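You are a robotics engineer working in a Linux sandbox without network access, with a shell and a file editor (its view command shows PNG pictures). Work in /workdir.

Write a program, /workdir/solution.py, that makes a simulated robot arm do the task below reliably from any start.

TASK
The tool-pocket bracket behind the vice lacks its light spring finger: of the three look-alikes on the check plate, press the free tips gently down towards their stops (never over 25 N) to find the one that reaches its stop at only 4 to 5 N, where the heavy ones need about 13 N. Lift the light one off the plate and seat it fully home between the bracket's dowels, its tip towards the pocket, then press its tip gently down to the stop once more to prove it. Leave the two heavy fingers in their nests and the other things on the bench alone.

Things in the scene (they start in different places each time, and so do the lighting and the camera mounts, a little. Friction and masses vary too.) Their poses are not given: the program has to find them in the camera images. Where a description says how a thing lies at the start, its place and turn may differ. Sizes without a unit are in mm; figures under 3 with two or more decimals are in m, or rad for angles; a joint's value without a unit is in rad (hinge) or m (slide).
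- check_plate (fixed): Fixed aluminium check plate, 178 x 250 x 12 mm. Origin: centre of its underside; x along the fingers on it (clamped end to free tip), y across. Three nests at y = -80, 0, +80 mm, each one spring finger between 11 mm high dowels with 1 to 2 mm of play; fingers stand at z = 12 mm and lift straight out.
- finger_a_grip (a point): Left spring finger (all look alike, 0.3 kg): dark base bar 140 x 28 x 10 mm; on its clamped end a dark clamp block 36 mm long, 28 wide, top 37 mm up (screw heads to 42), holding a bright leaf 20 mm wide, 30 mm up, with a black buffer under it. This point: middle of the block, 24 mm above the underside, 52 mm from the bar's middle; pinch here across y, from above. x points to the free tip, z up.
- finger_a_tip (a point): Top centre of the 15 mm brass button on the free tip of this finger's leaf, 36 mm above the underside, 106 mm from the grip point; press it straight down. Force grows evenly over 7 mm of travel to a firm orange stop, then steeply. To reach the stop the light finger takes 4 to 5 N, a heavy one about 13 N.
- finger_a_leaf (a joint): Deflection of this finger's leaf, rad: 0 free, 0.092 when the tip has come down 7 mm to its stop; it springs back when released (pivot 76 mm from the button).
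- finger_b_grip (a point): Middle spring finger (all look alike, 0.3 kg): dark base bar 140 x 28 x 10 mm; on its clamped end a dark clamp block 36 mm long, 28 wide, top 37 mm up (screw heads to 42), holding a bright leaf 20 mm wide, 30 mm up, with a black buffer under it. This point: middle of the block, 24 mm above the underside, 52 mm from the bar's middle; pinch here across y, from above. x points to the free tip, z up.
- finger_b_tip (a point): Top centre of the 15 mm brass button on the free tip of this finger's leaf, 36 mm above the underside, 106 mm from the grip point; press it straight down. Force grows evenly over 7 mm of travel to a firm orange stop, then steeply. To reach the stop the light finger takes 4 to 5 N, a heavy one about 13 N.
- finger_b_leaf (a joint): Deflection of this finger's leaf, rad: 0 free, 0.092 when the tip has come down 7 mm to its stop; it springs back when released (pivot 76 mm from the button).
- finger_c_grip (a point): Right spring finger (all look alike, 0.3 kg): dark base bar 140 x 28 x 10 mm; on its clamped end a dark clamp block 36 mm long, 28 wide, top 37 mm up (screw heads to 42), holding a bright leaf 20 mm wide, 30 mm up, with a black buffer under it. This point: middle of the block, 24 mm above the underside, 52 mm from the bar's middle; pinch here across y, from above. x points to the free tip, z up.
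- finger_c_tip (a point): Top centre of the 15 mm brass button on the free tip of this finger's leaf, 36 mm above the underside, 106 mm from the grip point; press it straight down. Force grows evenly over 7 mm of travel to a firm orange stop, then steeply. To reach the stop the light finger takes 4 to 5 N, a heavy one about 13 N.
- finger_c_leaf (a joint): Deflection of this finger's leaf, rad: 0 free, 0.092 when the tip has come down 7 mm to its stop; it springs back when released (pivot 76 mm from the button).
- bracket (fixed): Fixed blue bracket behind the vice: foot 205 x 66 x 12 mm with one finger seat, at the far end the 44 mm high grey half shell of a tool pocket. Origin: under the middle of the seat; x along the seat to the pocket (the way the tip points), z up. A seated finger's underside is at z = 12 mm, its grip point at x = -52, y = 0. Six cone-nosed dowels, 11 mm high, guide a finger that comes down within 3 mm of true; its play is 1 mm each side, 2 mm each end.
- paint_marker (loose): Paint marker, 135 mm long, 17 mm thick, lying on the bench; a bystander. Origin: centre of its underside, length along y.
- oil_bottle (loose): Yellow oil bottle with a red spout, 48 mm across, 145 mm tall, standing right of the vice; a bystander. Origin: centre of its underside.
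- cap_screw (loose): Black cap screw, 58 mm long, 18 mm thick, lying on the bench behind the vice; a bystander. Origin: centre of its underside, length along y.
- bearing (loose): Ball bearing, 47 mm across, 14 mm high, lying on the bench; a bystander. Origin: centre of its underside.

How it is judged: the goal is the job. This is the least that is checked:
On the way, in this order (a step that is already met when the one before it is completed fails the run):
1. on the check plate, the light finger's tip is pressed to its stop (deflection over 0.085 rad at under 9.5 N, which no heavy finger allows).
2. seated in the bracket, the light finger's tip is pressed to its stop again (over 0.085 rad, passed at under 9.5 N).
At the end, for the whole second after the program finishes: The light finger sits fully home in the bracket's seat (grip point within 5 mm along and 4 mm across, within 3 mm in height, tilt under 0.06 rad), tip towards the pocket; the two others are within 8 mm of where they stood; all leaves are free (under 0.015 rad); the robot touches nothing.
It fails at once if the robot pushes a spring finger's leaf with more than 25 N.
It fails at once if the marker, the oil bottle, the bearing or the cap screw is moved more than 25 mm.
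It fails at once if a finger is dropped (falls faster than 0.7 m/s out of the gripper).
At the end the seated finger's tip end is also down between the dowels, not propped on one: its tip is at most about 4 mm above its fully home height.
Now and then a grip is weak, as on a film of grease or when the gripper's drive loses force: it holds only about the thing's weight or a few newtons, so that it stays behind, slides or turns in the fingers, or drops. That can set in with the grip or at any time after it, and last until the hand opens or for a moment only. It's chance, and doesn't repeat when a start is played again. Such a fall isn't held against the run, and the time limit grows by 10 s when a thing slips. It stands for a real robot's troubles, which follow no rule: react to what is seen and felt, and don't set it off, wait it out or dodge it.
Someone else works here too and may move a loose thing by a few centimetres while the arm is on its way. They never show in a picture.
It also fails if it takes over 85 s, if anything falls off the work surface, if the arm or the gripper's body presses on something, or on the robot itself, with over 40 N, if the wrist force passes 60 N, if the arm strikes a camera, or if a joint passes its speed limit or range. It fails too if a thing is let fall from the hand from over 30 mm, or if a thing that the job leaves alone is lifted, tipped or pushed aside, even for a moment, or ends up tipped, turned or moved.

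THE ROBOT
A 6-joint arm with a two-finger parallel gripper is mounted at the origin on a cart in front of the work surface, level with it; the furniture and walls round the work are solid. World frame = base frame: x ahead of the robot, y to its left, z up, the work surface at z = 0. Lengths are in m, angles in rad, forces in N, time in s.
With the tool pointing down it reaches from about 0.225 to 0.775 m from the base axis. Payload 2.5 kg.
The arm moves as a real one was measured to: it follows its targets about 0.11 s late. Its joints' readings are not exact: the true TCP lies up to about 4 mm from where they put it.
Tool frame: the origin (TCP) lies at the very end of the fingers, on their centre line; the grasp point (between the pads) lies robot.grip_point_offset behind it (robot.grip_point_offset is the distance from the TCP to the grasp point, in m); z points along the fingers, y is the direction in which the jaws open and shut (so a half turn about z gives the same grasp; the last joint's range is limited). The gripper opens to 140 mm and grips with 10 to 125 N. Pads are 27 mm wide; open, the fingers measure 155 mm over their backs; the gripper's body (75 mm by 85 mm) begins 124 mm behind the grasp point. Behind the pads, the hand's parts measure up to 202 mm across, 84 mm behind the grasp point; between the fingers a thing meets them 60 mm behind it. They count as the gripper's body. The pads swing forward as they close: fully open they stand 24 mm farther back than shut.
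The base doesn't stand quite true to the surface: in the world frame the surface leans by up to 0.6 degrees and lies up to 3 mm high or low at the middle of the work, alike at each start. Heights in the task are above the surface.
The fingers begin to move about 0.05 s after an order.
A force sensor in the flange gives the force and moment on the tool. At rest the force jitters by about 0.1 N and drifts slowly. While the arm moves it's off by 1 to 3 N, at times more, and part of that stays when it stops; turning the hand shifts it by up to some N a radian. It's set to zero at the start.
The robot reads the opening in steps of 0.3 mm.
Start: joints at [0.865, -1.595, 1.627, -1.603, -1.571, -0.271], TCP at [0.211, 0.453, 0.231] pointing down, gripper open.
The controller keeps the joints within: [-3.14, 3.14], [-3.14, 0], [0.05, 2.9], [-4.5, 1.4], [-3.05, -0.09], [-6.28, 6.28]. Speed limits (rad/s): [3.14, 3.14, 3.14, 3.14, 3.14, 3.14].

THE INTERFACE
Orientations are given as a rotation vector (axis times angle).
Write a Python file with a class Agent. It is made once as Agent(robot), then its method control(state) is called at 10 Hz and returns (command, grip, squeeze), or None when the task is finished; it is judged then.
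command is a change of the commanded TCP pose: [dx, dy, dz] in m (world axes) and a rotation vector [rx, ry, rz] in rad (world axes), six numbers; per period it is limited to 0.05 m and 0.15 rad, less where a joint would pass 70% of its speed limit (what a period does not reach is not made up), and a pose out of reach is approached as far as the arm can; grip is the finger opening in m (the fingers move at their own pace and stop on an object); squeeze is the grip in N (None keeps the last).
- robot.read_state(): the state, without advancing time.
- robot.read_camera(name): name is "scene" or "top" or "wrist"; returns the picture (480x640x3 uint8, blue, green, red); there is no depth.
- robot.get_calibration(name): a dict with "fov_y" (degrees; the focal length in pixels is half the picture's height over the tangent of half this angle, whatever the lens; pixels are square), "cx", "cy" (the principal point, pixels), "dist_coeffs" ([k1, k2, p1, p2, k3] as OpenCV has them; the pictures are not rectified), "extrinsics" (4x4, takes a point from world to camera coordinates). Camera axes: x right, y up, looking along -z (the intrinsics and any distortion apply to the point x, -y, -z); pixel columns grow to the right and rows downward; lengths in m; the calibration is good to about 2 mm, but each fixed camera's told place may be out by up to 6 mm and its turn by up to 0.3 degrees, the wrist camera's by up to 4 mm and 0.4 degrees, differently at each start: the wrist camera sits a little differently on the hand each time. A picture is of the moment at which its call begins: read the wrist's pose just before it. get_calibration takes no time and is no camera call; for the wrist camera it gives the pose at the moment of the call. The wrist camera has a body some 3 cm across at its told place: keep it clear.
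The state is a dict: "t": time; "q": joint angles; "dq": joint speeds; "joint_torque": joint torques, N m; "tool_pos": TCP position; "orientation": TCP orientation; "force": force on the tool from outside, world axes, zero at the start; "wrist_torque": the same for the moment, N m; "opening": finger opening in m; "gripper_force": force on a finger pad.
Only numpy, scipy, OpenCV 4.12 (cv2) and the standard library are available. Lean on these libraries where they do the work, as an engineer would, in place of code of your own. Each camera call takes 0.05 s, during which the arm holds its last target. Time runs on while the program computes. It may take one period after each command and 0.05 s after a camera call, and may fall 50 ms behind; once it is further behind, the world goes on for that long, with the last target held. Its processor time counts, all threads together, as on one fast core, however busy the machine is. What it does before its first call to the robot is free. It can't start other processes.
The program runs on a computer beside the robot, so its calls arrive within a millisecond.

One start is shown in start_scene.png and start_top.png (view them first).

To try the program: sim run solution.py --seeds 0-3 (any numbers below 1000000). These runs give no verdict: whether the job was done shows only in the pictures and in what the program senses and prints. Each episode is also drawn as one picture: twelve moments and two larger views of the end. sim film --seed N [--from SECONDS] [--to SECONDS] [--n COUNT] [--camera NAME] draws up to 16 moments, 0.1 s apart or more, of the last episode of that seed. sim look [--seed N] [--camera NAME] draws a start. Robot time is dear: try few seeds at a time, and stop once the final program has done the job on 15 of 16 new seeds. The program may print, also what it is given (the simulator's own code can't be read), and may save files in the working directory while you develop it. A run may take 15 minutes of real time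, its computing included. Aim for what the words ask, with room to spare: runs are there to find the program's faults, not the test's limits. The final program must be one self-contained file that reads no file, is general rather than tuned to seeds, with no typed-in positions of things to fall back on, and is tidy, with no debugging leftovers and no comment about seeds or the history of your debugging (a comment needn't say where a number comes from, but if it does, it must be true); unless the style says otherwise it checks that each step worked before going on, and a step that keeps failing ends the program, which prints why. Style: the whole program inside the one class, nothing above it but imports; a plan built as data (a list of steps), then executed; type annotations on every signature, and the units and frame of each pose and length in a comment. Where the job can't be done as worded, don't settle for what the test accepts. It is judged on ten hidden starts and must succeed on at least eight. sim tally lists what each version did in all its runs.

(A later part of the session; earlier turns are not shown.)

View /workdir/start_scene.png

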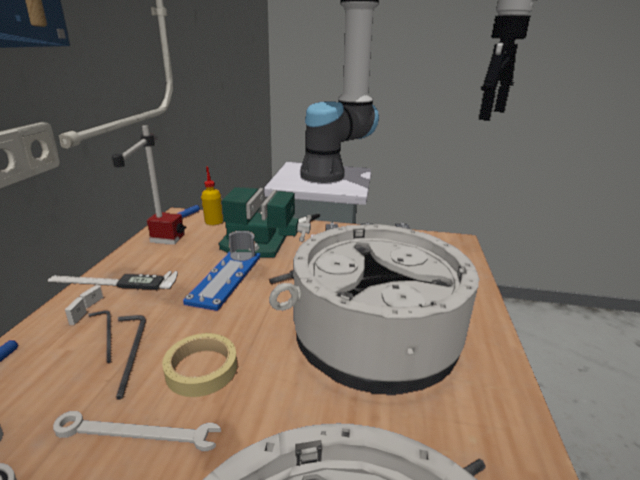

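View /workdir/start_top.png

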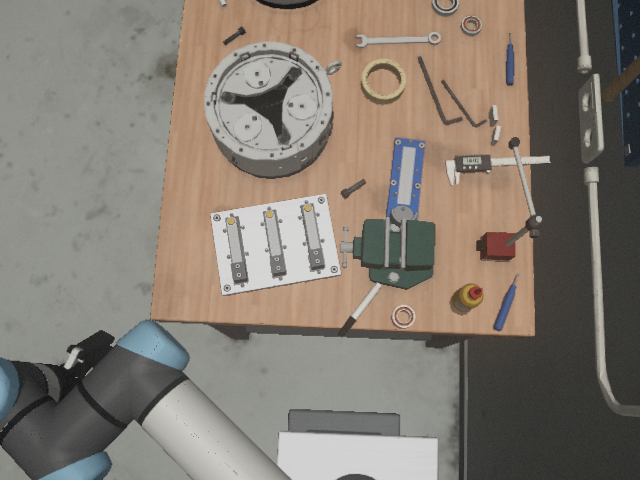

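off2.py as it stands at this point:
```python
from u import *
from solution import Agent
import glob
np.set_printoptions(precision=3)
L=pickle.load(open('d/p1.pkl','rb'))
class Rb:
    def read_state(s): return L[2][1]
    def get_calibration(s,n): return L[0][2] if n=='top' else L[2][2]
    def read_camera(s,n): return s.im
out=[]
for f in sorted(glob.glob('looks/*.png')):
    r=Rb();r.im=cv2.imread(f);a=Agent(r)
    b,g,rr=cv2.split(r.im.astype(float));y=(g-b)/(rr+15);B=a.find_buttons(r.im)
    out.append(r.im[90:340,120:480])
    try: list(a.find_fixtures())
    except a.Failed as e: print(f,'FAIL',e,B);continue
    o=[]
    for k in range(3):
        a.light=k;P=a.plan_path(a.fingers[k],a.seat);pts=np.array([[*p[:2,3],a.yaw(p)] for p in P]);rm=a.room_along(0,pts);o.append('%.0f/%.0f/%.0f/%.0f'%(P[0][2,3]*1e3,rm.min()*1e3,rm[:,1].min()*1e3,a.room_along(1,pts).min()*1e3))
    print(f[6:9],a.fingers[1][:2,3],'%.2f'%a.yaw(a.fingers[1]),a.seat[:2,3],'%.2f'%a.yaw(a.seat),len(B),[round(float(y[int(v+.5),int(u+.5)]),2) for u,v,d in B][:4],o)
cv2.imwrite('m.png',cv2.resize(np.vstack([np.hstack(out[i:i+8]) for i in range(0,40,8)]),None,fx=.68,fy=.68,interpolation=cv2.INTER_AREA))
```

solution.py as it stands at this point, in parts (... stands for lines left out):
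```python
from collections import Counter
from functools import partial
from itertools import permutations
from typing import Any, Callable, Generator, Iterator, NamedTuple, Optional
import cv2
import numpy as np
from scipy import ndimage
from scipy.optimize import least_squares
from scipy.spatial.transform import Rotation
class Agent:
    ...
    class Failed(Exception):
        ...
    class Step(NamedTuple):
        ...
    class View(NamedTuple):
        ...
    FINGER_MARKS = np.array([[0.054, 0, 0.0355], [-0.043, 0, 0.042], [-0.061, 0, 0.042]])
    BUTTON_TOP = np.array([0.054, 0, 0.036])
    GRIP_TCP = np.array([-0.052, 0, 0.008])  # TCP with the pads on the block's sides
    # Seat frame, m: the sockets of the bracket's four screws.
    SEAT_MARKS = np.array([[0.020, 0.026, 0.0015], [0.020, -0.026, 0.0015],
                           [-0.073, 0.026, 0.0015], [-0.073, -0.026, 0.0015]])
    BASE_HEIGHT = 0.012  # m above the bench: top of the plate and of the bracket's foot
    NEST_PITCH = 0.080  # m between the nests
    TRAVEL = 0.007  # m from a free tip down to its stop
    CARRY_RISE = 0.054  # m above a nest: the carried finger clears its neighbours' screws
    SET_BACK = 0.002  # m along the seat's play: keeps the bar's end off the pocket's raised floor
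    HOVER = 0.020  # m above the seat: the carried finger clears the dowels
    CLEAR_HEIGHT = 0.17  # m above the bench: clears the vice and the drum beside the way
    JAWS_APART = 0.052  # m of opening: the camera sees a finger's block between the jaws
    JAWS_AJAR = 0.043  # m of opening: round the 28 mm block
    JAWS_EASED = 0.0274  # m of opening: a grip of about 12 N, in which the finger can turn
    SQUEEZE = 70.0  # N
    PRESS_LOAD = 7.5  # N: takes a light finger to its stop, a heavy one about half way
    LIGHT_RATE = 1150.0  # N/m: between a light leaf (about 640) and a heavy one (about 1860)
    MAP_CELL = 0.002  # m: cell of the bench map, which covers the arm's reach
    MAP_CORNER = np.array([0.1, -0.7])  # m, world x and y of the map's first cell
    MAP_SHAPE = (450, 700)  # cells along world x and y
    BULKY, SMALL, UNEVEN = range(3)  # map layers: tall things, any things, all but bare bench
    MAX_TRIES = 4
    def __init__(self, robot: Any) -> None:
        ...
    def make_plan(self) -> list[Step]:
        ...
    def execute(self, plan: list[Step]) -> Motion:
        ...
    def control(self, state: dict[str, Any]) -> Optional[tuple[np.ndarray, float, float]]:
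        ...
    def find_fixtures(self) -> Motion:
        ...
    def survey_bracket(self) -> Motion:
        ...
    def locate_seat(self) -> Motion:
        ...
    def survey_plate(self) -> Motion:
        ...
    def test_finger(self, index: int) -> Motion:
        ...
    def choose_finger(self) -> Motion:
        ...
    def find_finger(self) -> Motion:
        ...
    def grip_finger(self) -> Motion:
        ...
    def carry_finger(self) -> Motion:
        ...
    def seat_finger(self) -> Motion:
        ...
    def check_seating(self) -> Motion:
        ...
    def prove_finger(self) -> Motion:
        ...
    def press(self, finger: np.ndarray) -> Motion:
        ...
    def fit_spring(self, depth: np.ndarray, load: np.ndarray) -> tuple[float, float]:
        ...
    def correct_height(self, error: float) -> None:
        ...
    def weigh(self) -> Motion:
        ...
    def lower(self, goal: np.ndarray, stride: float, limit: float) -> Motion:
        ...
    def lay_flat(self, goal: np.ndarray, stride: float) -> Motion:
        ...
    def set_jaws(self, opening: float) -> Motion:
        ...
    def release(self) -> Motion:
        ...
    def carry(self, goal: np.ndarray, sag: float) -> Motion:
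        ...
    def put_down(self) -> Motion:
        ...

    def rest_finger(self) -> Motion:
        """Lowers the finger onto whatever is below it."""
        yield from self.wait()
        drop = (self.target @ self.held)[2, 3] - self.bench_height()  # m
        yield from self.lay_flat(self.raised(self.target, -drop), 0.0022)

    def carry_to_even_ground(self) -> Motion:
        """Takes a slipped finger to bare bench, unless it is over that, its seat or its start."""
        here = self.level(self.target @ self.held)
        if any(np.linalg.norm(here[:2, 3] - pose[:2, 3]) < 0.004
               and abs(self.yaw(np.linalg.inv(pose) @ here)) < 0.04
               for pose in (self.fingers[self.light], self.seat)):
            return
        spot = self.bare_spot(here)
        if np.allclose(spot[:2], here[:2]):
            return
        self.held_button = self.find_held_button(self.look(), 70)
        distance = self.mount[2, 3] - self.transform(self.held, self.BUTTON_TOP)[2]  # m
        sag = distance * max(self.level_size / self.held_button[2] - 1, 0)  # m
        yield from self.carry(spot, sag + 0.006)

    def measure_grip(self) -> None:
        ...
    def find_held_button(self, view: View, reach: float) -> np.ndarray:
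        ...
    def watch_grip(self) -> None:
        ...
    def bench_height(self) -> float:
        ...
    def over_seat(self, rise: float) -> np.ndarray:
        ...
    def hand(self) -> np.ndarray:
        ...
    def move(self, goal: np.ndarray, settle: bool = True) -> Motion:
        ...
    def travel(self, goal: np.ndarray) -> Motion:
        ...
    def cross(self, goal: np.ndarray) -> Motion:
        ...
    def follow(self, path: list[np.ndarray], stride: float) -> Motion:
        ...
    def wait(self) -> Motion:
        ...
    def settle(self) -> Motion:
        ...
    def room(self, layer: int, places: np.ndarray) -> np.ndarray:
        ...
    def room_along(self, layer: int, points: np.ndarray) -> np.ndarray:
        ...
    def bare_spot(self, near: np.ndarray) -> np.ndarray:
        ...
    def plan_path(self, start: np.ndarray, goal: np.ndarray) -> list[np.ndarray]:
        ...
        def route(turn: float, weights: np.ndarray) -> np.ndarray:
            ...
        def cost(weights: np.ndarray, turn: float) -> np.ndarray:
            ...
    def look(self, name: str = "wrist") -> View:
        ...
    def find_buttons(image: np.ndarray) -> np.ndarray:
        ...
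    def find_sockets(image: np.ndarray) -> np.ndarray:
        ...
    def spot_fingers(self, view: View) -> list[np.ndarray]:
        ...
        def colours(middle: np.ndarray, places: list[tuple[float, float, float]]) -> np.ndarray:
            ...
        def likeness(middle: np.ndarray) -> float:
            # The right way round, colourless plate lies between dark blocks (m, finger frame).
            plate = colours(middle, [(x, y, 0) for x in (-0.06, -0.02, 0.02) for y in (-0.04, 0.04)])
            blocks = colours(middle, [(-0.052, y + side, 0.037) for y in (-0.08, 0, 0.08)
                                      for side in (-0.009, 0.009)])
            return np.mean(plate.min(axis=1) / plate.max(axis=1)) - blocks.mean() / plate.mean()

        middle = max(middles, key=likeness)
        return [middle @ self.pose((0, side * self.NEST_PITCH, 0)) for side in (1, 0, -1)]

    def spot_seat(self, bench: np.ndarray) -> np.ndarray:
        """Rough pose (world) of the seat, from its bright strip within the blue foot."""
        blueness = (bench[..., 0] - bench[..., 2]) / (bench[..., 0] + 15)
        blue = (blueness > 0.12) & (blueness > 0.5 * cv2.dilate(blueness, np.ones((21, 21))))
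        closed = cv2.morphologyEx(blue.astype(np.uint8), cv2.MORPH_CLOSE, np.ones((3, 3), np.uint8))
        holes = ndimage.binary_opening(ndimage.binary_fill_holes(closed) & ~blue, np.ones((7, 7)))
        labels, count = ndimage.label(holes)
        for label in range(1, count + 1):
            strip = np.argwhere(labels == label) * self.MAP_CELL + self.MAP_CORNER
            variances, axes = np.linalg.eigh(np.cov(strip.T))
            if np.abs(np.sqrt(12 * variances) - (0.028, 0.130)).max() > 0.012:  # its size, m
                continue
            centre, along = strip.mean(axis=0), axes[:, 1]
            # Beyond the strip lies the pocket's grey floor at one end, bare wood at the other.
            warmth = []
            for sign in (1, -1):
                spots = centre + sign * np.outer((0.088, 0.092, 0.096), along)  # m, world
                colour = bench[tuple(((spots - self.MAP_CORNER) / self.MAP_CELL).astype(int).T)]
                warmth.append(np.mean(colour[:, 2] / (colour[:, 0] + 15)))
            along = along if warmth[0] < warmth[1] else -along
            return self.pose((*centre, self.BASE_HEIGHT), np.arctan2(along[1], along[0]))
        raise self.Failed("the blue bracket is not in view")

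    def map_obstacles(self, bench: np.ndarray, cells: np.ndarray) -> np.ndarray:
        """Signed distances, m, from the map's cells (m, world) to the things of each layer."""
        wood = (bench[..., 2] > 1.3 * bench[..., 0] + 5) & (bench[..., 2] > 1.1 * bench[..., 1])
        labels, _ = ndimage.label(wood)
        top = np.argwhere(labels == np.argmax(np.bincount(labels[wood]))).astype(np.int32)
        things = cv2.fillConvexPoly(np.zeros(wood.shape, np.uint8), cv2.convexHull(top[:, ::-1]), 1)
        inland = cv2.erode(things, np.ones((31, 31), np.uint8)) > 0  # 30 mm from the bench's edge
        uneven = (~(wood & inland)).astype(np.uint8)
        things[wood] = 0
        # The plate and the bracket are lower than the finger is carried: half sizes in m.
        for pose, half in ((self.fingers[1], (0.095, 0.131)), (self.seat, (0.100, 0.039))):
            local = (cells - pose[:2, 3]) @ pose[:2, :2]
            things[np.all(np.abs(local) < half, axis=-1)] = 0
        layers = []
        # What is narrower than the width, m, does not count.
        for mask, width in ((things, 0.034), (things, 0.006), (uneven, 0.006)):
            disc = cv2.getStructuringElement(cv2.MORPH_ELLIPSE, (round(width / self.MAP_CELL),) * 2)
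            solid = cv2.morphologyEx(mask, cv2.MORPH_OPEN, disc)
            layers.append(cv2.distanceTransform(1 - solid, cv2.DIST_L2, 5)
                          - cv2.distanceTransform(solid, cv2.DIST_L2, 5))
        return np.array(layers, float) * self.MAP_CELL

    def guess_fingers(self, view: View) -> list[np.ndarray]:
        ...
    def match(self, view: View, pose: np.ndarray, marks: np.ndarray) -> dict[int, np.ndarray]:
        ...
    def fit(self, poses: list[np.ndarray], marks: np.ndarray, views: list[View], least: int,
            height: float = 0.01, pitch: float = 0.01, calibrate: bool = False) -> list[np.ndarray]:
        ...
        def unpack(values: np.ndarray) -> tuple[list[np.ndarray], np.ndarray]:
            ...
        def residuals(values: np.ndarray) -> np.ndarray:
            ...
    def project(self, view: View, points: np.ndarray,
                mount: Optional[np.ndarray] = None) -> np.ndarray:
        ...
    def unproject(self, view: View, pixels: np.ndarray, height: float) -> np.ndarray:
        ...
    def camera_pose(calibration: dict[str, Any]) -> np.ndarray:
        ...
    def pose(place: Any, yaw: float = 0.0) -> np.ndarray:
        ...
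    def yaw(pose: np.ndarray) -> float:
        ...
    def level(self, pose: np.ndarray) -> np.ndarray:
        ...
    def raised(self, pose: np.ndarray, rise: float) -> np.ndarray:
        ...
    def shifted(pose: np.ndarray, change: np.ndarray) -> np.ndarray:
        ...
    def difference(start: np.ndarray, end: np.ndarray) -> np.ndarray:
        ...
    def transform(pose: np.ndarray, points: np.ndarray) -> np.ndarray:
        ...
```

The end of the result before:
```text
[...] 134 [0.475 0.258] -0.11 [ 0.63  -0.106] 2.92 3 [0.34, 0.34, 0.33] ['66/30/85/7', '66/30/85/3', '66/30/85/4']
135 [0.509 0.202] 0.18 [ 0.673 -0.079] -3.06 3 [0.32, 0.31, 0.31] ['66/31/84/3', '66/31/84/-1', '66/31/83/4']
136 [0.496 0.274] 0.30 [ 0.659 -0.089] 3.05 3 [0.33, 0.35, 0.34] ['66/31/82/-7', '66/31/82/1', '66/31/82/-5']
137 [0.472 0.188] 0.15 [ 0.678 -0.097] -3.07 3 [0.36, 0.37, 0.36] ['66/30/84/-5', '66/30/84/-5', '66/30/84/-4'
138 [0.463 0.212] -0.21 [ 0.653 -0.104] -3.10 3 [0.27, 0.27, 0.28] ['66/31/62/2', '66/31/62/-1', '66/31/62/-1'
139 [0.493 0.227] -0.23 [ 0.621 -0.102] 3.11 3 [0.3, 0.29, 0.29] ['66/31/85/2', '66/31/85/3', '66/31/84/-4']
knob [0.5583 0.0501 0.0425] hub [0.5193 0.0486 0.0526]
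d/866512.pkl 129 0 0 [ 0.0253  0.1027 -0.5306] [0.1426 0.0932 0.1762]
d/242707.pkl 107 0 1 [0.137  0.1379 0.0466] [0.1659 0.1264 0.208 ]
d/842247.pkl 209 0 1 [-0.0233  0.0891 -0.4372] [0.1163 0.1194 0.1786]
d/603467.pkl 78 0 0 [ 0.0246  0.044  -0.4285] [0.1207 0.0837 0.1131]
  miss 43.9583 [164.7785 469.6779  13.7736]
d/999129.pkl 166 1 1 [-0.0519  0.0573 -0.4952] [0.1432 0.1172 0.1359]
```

```bash
cd /workdir; python3 - <<'E'
exec(open('ed.py').read())
rep("CARRY_RISE = 0.054  # m above a nest: the carried finger clears its neighbours' screws","CARRY_RISE = 0.058  # m above a nest: the finger clears its neighbours and the vice's handle")
rep('''            plate = colours(middle, [(x, y, 0) for x in (-0.06, -0.02, 0.02) for y in (-0.04, 0.04)])''','''            plate = colours(middle, [(x, y, 0) for x in (-0.06, -0.02, 0.02)
                                     for y in (-0.04, 0.04)])''')
save()
E
awk 'length>100' solution.py; sim run solution.py --seeds 106,111,116,121,131,138
```

```text
seed 106: ran (47.6 s, 0.15 s of it while the program computed)
  peaks (forces smoothed over 0.04 s; joint_speed as a share of its limit): {'wrist_N': 10.8, 'joint_speed': 0.57}
  printed:
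    finger a: about 11.0 N to its stop
    finger b: about 13.7 N to its stop
    finger c: about 4.0 N to its stop
    seated finger: about 4.7 N to its stop
    Done at 46.2 s: finger c is seated and proved
seed 111: ran (47.03 s, 0.23 s of it while the program computed)
  peaks (forces smoothed over 0.04 s; joint_speed as a share of its limit): {'wrist_N': 9.75, 'joint_speed': 0.61}
  printed:
    finger a: about 11.1 N to its stop
    finger b: about 4.8 N to its stop
    finger c: about 12.5 N to its stop
    seated finger: about 6.0 N to its stop
    Done at 45.7 s: finger b is seated and proved
seed 116: ran (47.7 s, 0.2 s of it while the program computed)
  peaks (forces smoothed over 0.04 s; joint_speed as a share of its limit): {'wrist_N': 12.05, 'joint_speed': 0.6}
  printed:
    finger a: about 12.7 N to its stop
    finger b: about 12.7 N to its stop
    finger c: about 4.9 N to its stop
    seated finger: about 5.1 N to its stop
    Done at 46.4 s: finger c is seated and proved
seed 121: ran (47.06 s, 0.31 s of it while the program computed)
  peaks (forces smoothed over 0.04 s; joint_speed as a share of its limit): {'wrist_N': 13.7, 'joint_speed': 0.58}
  printed:
    finger a: about 11.7 N to its stop
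    finger b: about 11.6 N to its stop
    finger c: about 4.9 N to its stop
    34.3 s: 'seat it' failed: the finger has slipped: its tip has sunk
    seated finger: about 4.9 N to its stop
    Done at 45.7 s: finger c is seated and proved
seed 131: ran (47.61 s, 0.31 s of it while the program computed)
  peaks (forces smoothed over 0.04 s; joint_speed as a share of its limit): {'wrist_N': 12.37, 'joint_speed': 0.59}
  printed:
    finger a: about 4.7 N to its stop
    finger b: about 12.3 N to its stop
    finger c: about 11.7 N to its stop
    seated finger: about 5.8 N to its stop
    Done at 46.3 s: finger a is seated and proved
seed 138: ran (47.68 s, 0.33 s of it while the program computed)
  peaks (forces smoothed over 0.04 s; joint_speed as a share of its limit): {'wrist_N': 10.36, 'joint_speed': 0.58}
  printed:
    finger a: about 13.9 N to its stop
    finger b: about 5.1 N to its stop
    finger c: about 10.4 N to its stop
    seated finger: about 5.5 N to its stop
    Done at 46.3 s: finger b is seated and proved
seed 106 drawn, picture: /workdir/pics/film_25_106.png
seed 111 drawn, picture: /workdir/pics/film_25_111.png
seed 116 drawn, picture: /workdir/pics/film_25_116.png
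seed 121 drawn, picture: /workdir/pics/film_25_121.png
seed 131 drawn, picture: /workdir/pics/film_25_131.png
seed 138 drawn, picture: /workdir/pics/film_25_138.png
6 run
```

```bash
cd /workdir; cat > ends.py <<'E'
import cv2,numpy as np,sys
ims=[cv2.resize(cv2.imread(f)[675:],None,fx=.8,fy=.8,interpolation=cv2.INTER_AREA) for f in sys.argv[1:]]
while len(ims)%2: ims.append(ims[0]*0)
cv2.imwrite('m.png',np.vstack([np.hstack(ims[i:i+2]) for i in range(0,len(ims),2)]))
E
python3 ends.py pics/film_25_*.png; sim film --seed 121 --from 33.2 --to 37.5 --n 12 --camera wrist
```

View /workdir/m.png

```text
picture: /workdir/pics/part_1_121.png
```

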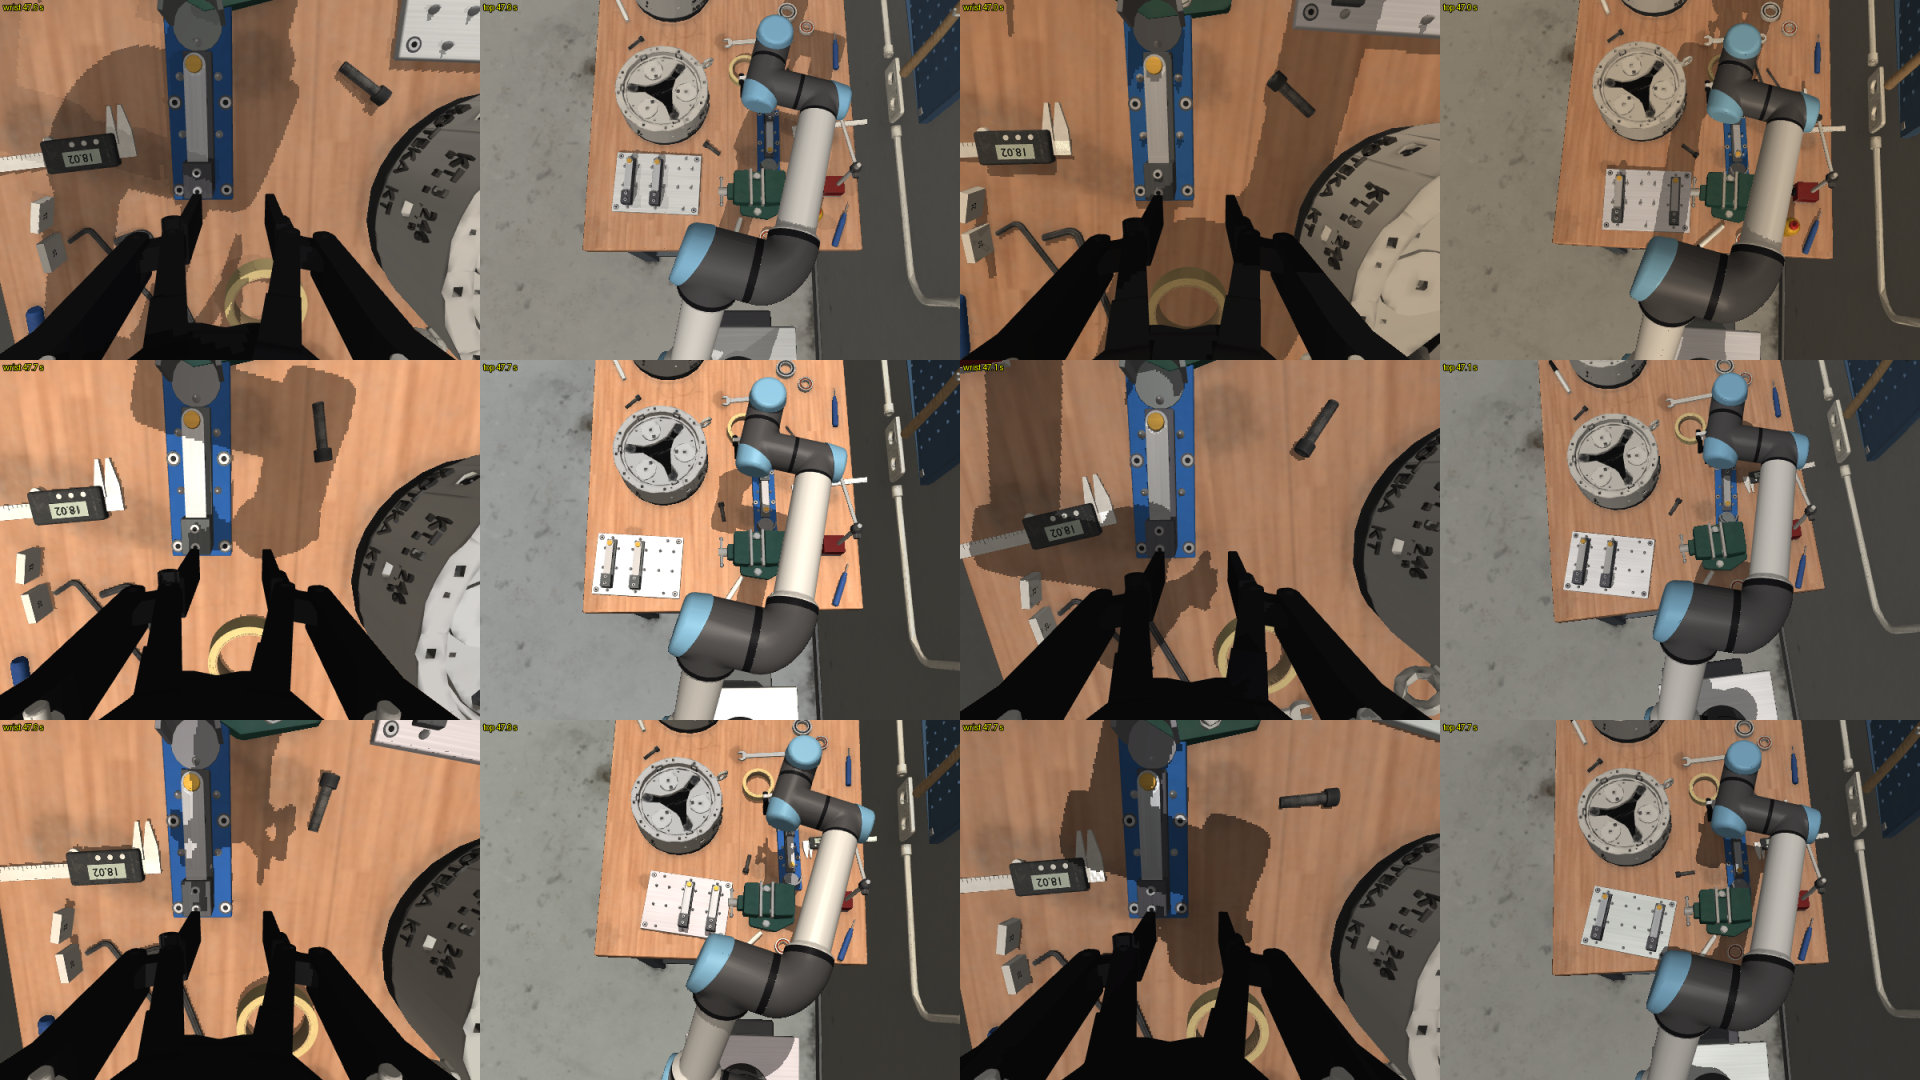

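View /workdir/pics/part_1_121.png

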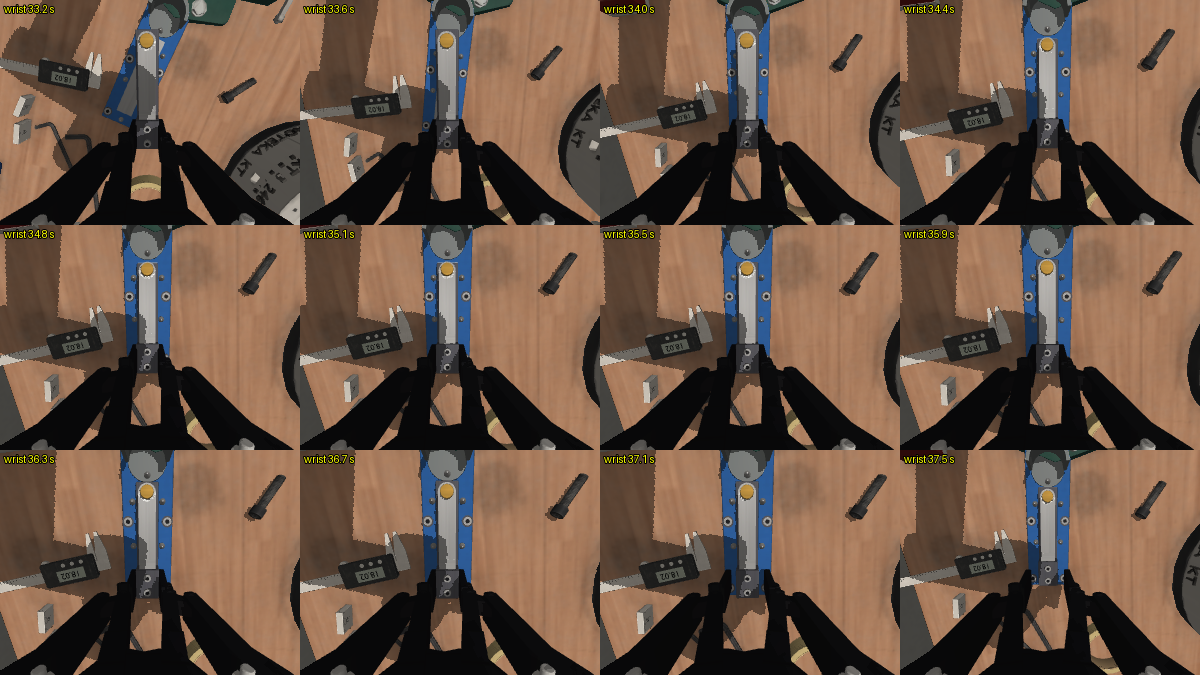

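```bash
cd /workdir; sim run solution.py --seeds 500-509 | grep -v "drawn\|printed"; python3 ends.py $(ls -t pics/film_*_50?.png | head -10 | sort)
```

View /workdir/m.png

```text
seed 500: ran (46.62 s, 0.37 s of it while the program computed)
  peaks (forces smoothed over 0.04 s; joint_speed as a share of its limit): {'wrist_N': 10.37, 'joint_speed': 0.6}
    finger a: about 14.8 N to its stop
    finger b: about 5.8 N to its stop
    finger c: about 10.9 N to its stop
    seated finger: about 5.0 N to its stop
    Done at 45.3 s: finger b is seated and proved
seed 501: ran (47.47 s, 0.32 s of it while the program computed)
  peaks (forces smoothed over 0.04 s; joint_speed as a share of its limit): {'wrist_N': 11.52, 'joint_speed': 0.59}
    finger a: about 13.5 N to its stop
    finger b: about 13.7 N to its stop
    finger c: about 5.2 N to its stop
    seated finger: about 4.3 N to its stop
    Done at 46.1 s: finger c is seated and proved
seed 502: ran (46.8 s, 0.3 s of it while the program computed)
  peaks (forces smoothed over 0.04 s; joint_speed as a share of its limit): {'wrist_N': 11.94, 'joint_speed': 0.59}
    finger a: about 12.3 N to its stop
    finger b: about 11.7 N to its stop
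    finger c: about 5.3 N to its stop
    seated finger: about 5.3 N to its stop
    Done at 45.5 s: finger c is seated and proved
seed 503: ran (47.6 s, 0.35 s of it while the program computed)
  peaks (forces smoothed over 0.04 s; joint_speed as a share of its limit): {'wrist_N': 12.0, 'joint_speed': 0.61}
    finger a: about 13.0 N to its stop
    finger b: about 4.9 N to its stop
    finger c: about 14.0 N to its stop
    seated finger: about 5.9 N to its stop
    Done at 46.2 s: finger b is seated and proved
seed 504: ran (47.14 s, 0.19 s of it while the program computed)
  peaks (forces smoothed over 0.04 s; joint_speed as a share of its limit): {'wrist_N': 12.14, 'joint_speed': 0.59}
    finger a: about 5.9 N to its stop
    finger b: about 12.4 N to its stop
    finger c: about 12.4 N to its stop
    seated finger: about 5.9 N to its stop
    Done at 45.8 s: finger a is seated and proved
seed 505: ran (47.32 s, 0.32 s of it while the program computed)
  peaks (forces smoothed over 0.04 s; joint_speed as a share of its limit): {'wrist_N': 10.29, 'joint_speed': 0.59}
    finger a: about 12.2 N to its stop
    finger b: about 13.4 N to its stop
    finger c: about 4.3 N to its stop
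    seated finger: about 5.2 N to its stop
    Done at 46.0 s: finger c is seated and proved
seed 506: ran (47.93 s, 0.18 s of it while the program computed)
  peaks (forces smoothed over 0.04 s; joint_speed as a share of its limit): {'wrist_N': 13.02, 'joint_speed': 0.62}
    finger a: about 13.9 N to its stop
    finger b: about 5.1 N to its stop
    finger c: about 12.1 N to its stop
    seated finger: about 4.8 N to its stop
    Done at 46.6 s: finger b is seated and proved
seed 507: ran (66.39 s, 0.24 s of it while the program computed)
  peaks (forces smoothed over 0.04 s; joint_speed as a share of its limit): {'wrist_N': 32.01, 'joint_speed': 0.58}
    finger a: about 13.8 N to its stop
    finger b: about 6.3 N to its stop
    finger c: about 10.1 N to its stop
    28.7 s: 'carry it to the bracket' failed: the finger has slipped: its tip has sunk
    37.9 s: 'carry it to the bracket' failed: the finger has slipped: its tip has sunk
    seated finger: about 4.9 N to its stop
    Done at 65.0 s: finger b is seated and proved
seed 508: ran (47.55 s, 0.2 s of it while the program computed)
  peaks (forces smoothed over 0.04 s; joint_speed as a share of its limit): {'wrist_N': 11.35, 'joint_speed': 0.58}
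    finger a: about 5.8 N to its stop
    finger b: about 11.9 N to its stop
    finger c: about 13.5 N to its stop
    seated finger: about 4.4 N to its stop
    Done at 46.2 s: finger a is seated and proved
seed 509: ran (2.25 s, 0.35 s of it while the program computed)
  peaks (forces smoothed over 0.04 s; joint_speed as a share of its limit): {'wrist_N': 0.32, 'joint_speed': 0.0}
    0.1 s: 'find the plate and the bracket' failed: the blue bracket is not in view
    0.3 s: 'find the plate and the bracket' failed: the blue bracket is not in view
    0.6 s: 'find the plate and the bracket' failed: the blue bracket is not in view
    0.8 s: 'find the plate and the bracket' failed: the blue bracket is not in view
    Giving up: 'find the plate and the bracket' keeps failing: the blue bracket is not in view
10 run
```

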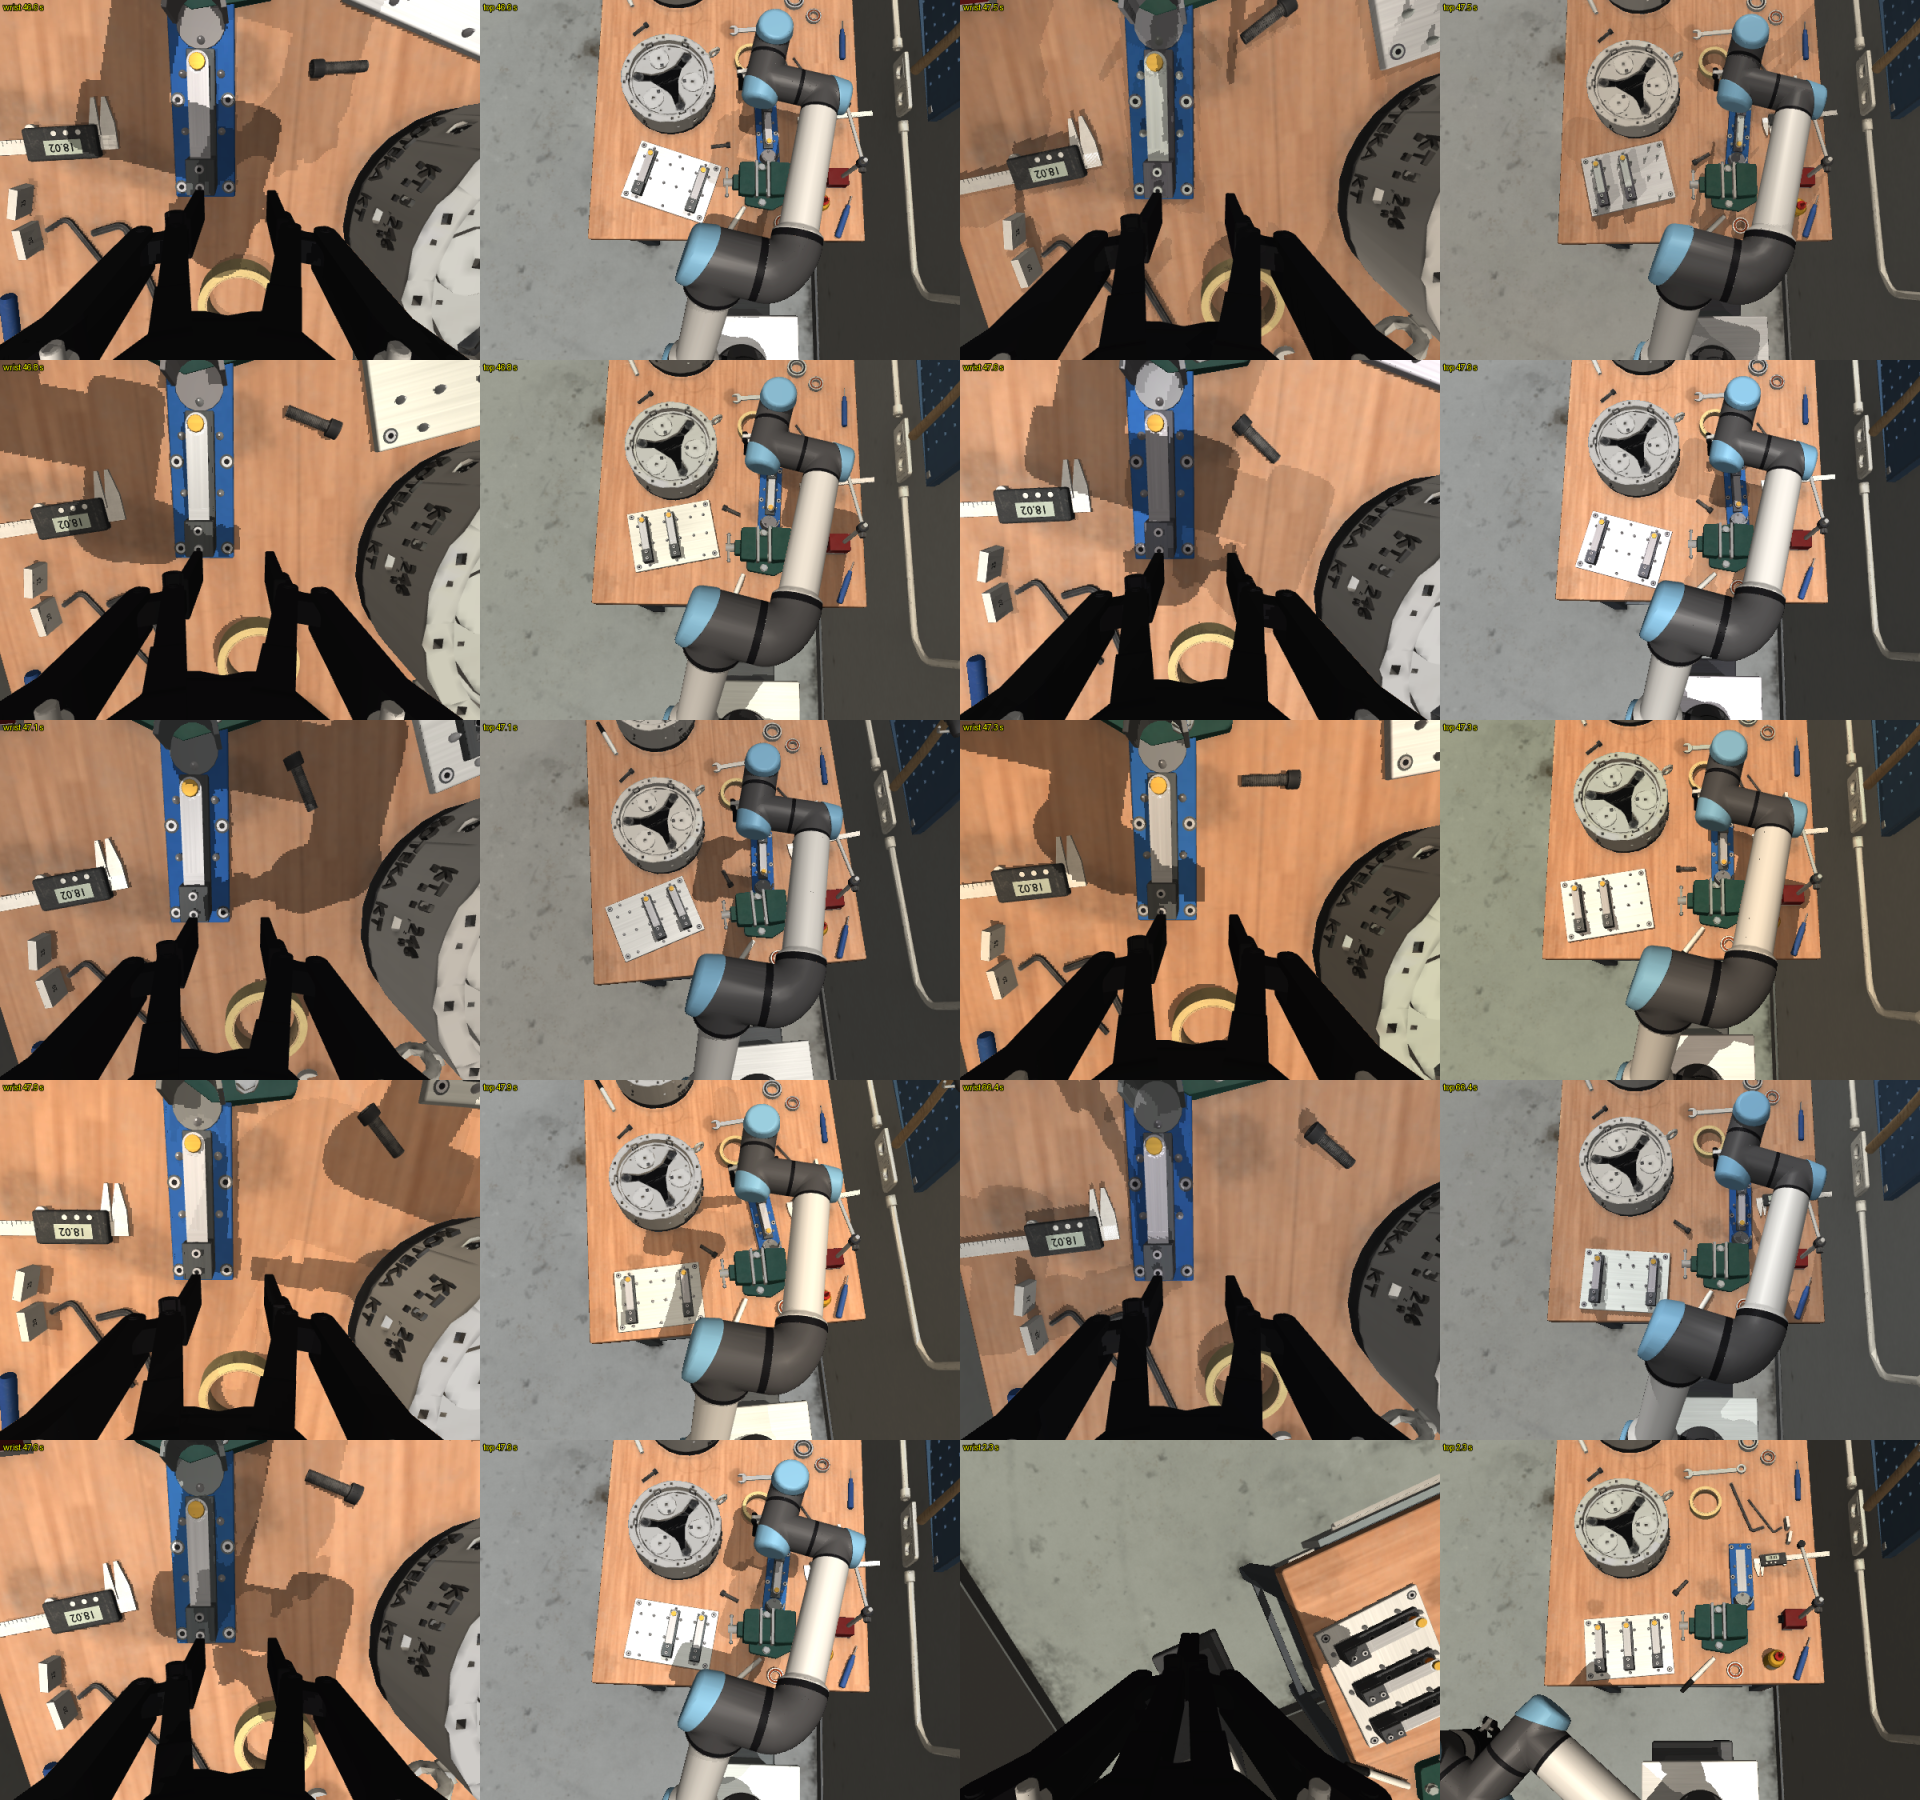

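```bash
cd /workdir; sim film --seed 507 --from 27.6 --to 41 --n 16 --camera wrist; for s in 509 $(seq 140 189); do f=$(sim look --seed $s --camera top | sed 's/picture: //'); mv $f looks/$s.png; done; python3 off2.py | grep FAIL; python3 -c "
import cv2;cv2.imwrite('m1.png',cv2.resize(cv2.imread('looks/509.png')[120:250,340:470],None,fx=6,fy=6,interpolation=cv2.INTER_CUBIC))"; ls -t pics/part* | head -1
```

View /workdir/m1.png

View /workdir/pics/part_2_507.png

```text
picture: /workdir/pics/part_2_507.png
looks/149.png FAIL the blue bracket is not in view [[268.5   216.5     6.383]
looks/179.png FAIL the blue bracket is not in view [[288.405 213.838   6.864]
looks/509.png FAIL the blue bracket is not in view [[288.8   245.5     7.136]
pics/part_2_507.png
```

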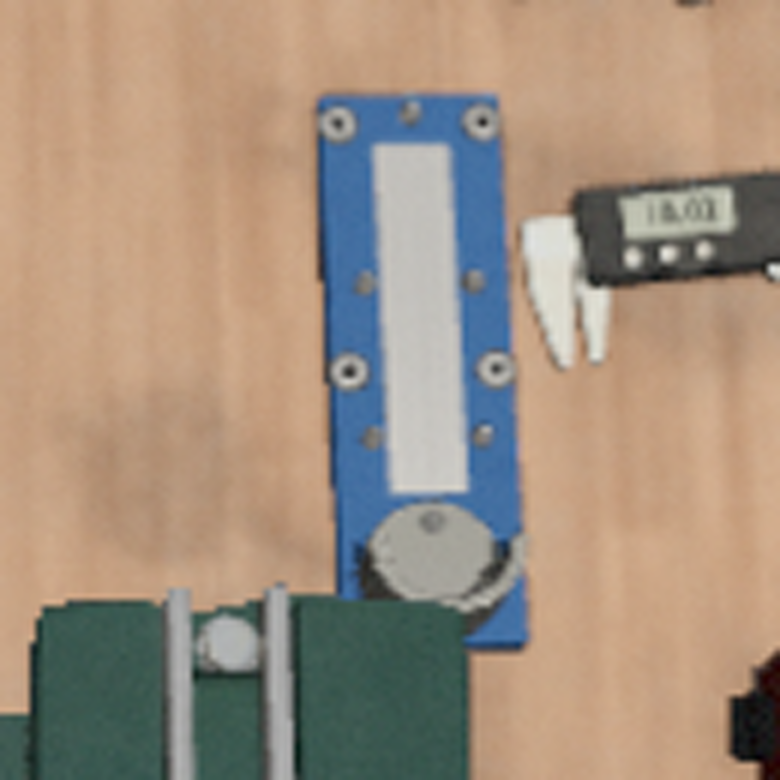

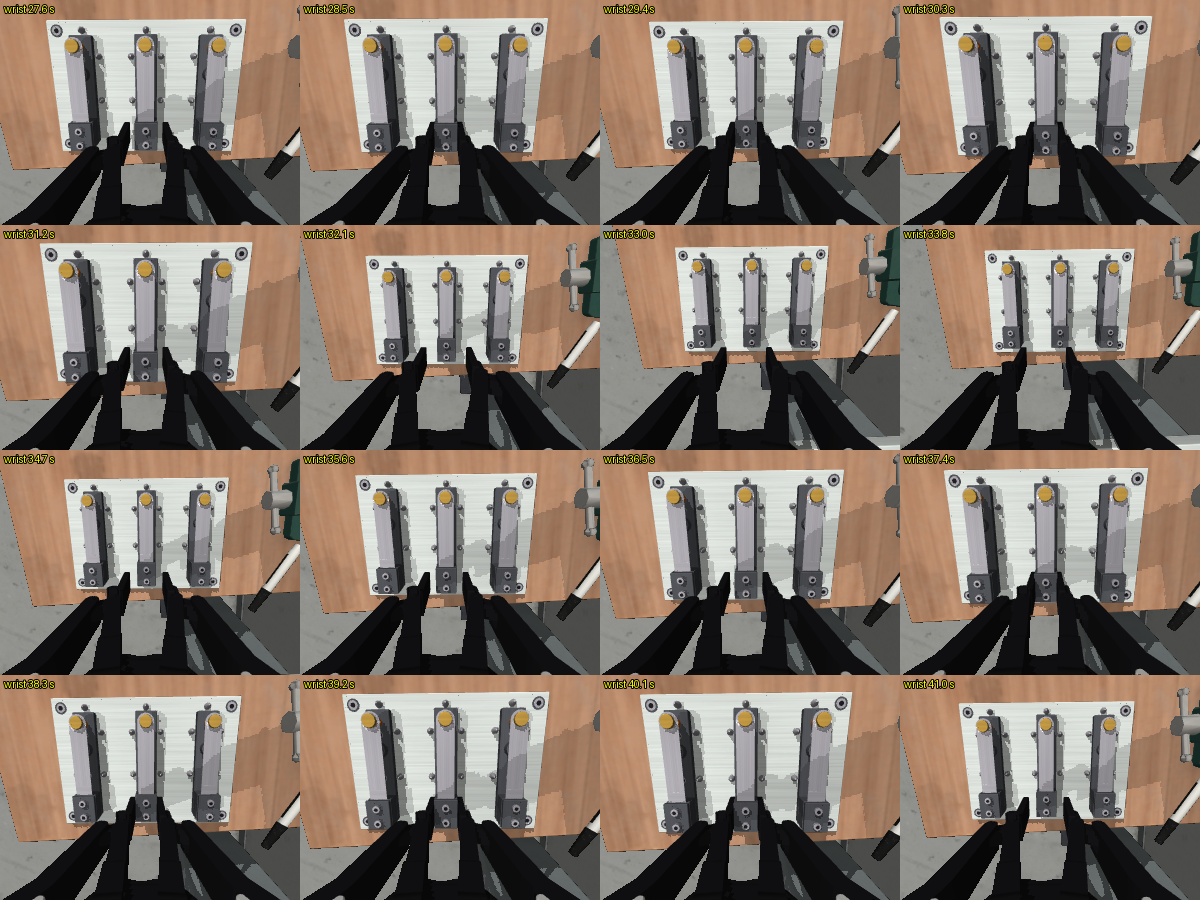

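```bash
cd /workdir; python3 off2.py > before.txt; python3 - <<'E'
exec(open('ed.py').read())
block('''    def spot_seat''','''    def map_obstacles''','''    def spot_seat(self, bench: np.ndarray) -> np.ndarray:
        """Rough pose (world) of the seat, by matching the bracket's colours to the bench map."""
        blueness = (bench[..., 0] - bench[..., 2]) / (bench[..., 0] + bench[..., 2] + 20)
        blueness = blueness.clip(-0.15, 0.3)
        offsets = (np.moveaxis(np.indices((111, 111)), 0, -1) - 55) * self.MAP_CELL  # m, world

        def best_match(yaw: float) -> tuple[float, float, tuple[int, int]]:
            x, y = np.moveaxis(offsets @ self.pose(0, yaw)[:2, :2], -1, 0)  # m, seat frame
            template = np.where((x > -0.082) & (np.abs(y) < 0.033), 0.3, -0.15)  # foot on wood
            template[(np.abs(x) < 0.065) & (np.abs(y) < 0.014)] = 0  # the seat's bright strip
            template[np.hypot(x - 0.093, y) < 0.024] = 0  # the pocket's grey floor
            window = (np.abs(x) < 0.096) & (np.abs(y) < 0.045)
            template = (template - template[window].mean()) * window
            scores = cv2.filter2D(blueness, -1, template / np.sum(template ** 2))
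            _, score, _, cell = cv2.minMaxLoc(scores)
            return score, yaw, cell[::-1]

        _, yaw, _ = max(map(best_match, np.radians(np.arange(0, 360, 6))))
        score, yaw, cell = max(map(best_match, yaw + np.radians(np.arange(-3, 3.1, 0.5))))
        if score < 0.35:
            raise self.Failed("the blue bracket is not in view")
        return self.pose((*(self.MAP_CORNER + np.array(cell) * self.MAP_CELL), self.BASE_HEIGHT), yaw)

''')
rep('''        return self.pose((*(self.MAP_CORNER + np.array(cell) * self.MAP_CELL), self.BASE_HEIGHT), yaw)''','''        x, y = self.MAP_CORNER + np.array(cell) * self.MAP_CELL  # m, world
        return self.pose((x, y, self.BASE_HEIGHT), yaw)''')
rep('''        drop = (self.target @ self.held)[2, 3] - self.bench_height()  # m
''','''        berth = self.berth_below()
        floor = self.bench_height() if berth is None else berth[2, 3] - 0.002  # m, world
        drop = (self.target @ self.held)[2, 3] - floor  # m
''')
block('''    def carry_to_even_ground''','''        spot = self.bare_spot''','''    def berth_below(self) -> Optional[np.ndarray]:
        """Pose (world) of the seat or of where the finger was gripped, if it is right over it."""
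        for berth in (self.fingers[self.light], self.seat):
            offset = self.difference(self.level(berth), self.level(self.target @ self.held))
            if np.linalg.norm(offset[:2]) < 0.004 and abs(offset[5]) < 0.04:
                return berth
        return None

    def carry_to_even_ground(self) -> Motion:
        """Takes a slipped finger to bare bench, unless it is over that or over a berth."""
        if self.berth_below() is not None:
            return
        here = self.level(self.target @ self.held)
''')
save()
E
python3 off2.py > after.txt; grep -c . after.txt; grep FAIL after.txt
python3 - <<'E'
import re,numpy as np,time
def rd(f):
    D={}
    for l in open(f):
        if l[:3].isdigit(): D[l[:3]]=np.array(list(map(float,re.findall(r'-?\d+\.\d*',l)[:6])))
    return D
a,b=rd('before.txt'),rd('after.txt');d=np.array([b[k]-a[k] for k in a]);d[:,5]=(d[:,5]+np.pi)%(2*np.pi)-np.pi
print(len(b),d.mean(0).round(4),np.abs(d).max(0).round(4));print([(k,b[k]) for k in b if k not in a]);print('plate yaw range',min(v[2] for v in b.values()),max(v[2] for v in b.values()))
E
sed 's/^        if score < 0.35:/        SC.append((score,max(best_match(yaw+np.pi+d)[0] for d in (-.03,0,.03))))\n&/; 1i SC=[]' solution.py > soltmp.py; sed 's/from solution import Agent/from soltmp import Agent,SC/' off2.py > off3.py; echo "SC=np.array(SC);print('score min',SC[:,0].min(),'flip ratio max',(SC[:,1]/SC[:,0]).max())" >> off3.py; time python3 off3.py | tail -1; grep -c "170/" after.txt; awk 'length>100' solution.py
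```

```text
98
98 [ 0.      0.      0.      0.0002  0.0003 -0.0019] [0.    0.    0.    0.002 0.001 0.01 ]
[('149', array([ 0.493,  0.23 ,  0.39 ,  0.64 , -0.134,  3.01 ])), ('179', array([ 0.516,  0.209,  0.11 ,  0.678, -0.078,  3.07 ])), ('509', array([ 0.453,  0.213,  0.06 ,  0.674, -0.118, -3.13 ]))]
plate yaw range -0.46 0.43
score min 0.5973522663116455 flip ratio max 0.8871459162462829
0

real	2m32.165s
user	2m26.450s
sys	0m6.297s
```

```bash
cd /workdir; python3 - <<'E'
exec(open('ed.py').read())
rep('''        score, yaw, cell = max(map(best_match, yaw + np.radians(np.arange(-3, 3.1, 0.5))))
''','''        either_way = np.radians(np.add.outer((0, 180), np.arange(-4, 4.1, 0.5))).ravel()
        score, yaw, cell = max(map(best_match, yaw + either_way))
''')
save()
E
python3 off2.py > after2.txt & sim run solution.py --seeds 700-707 | grep -v "drawn\|printed"; wait; diff <(cut -c1-48 after.txt) <(cut -c1-48 after2.txt) | head
```

```text
seed 700: ran (49.54 s, 1.79 s of it while the program computed)
  peaks (forces smoothed over 0.04 s; joint_speed as a share of its limit): {'wrist_N': 9.1, 'joint_speed': 0.6}
    finger a: about 15.8 N to its stop
    finger b: about 5.0 N to its stop
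    finger c: about 13.4 N to its stop
    seated finger: about 4.5 N to its stop
    Done at 48.2 s: finger b is seated and proved
seed 701: ran (48.7 s, 1.25 s of it while the program computed)
  peaks (forces smoothed over 0.04 s; joint_speed as a share of its limit): {'wrist_N': 11.98, 'joint_speed': 0.6}
    finger a: about 5.4 N to its stop
    finger b: about 12.3 N to its stop
    finger c: about 11.0 N to its stop
    seated finger: about 5.9 N to its stop
    Done at 47.4 s: finger a is seated and proved
seed 702: ran (48.61 s, 1.56 s of it while the program computed)
  peaks (forces smoothed over 0.04 s; joint_speed as a share of its limit): {'wrist_N': 14.14, 'joint_speed': 0.62}
    finger a: about 5.6 N to its stop
    finger b: about 13.6 N to its stop
    finger c: about 13.4 N to its stop
    seated finger: about 5.3 N to its stop
    Done at 47.3 s: finger a is seated and proved
seed 703: ran (49.05 s, 1.55 s of it while the program computed)
  peaks (forces smoothed over 0.04 s; joint_speed as a share of its limit): {'wrist_N': 9.86, 'joint_speed': 0.63}
    finger a: about 10.4 N to its stop
    finger b: about 5.6 N to its stop
    finger c: about 12.3 N to its stop
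    seated finger: about 4.2 N to its stop
    Done at 47.7 s: finger b is seated and proved
seed 704: ran (48.54 s, 1.34 s of it while the program computed)
  peaks (forces smoothed over 0.04 s; joint_speed as a share of its limit): {'wrist_N': 12.24, 'joint_speed': 0.59}
    finger a: about 12.8 N to its stop
    finger b: about 5.2 N to its stop
    finger c: about 11.6 N to its stop
    seated finger: about 5.0 N to its stop
    Done at 47.2 s: finger b is seated and proved
seed 705: ran (57.56 s, 1.11 s of it while the program computed)
  peaks (forces smoothed over 0.04 s; joint_speed as a share of its limit): {'wrist_N': 27.1, 'joint_speed': 0.6}
    finger a: about 13.3 N to its stop
    finger b: about 5.4 N to its stop
    finger c: about 12.5 N to its stop
    30.0 s: 'carry it to the bracket' failed: the finger has slipped: its tip has sunk
    seated finger: about 5.4 N to its stop
    Done at 56.2 s: finger b is seated and proved
seed 706: ran (49.71 s, 1.86 s of it while the program computed)
  peaks (forces smoothed over 0.04 s; joint_speed as a share of its limit): {'wrist_N': 12.49, 'joint_speed': 0.56}
    finger a: about 10.5 N to its stop
    finger b: about 13.7 N to its stop
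    finger c: about 5.0 N to its stop
    seated finger: about 6.0 N to its stop
    Done at 48.4 s: finger c is seated and proved
seed 707: ran (48.67 s, 1.22 s of it while the program computed)
  peaks (forces smoothed over 0.04 s; joint_speed as a share of its limit): {'wrist_N': 12.85, 'joint_speed': 0.6}
    finger a: about 14.3 N to its stop
    finger b: about 5.4 N to its stop
    finger c: about 11.8 N to its stop
    seated finger: about 5.3 N to its stop
    Done at 47.3 s: finger b is seated and proved
8 run
```

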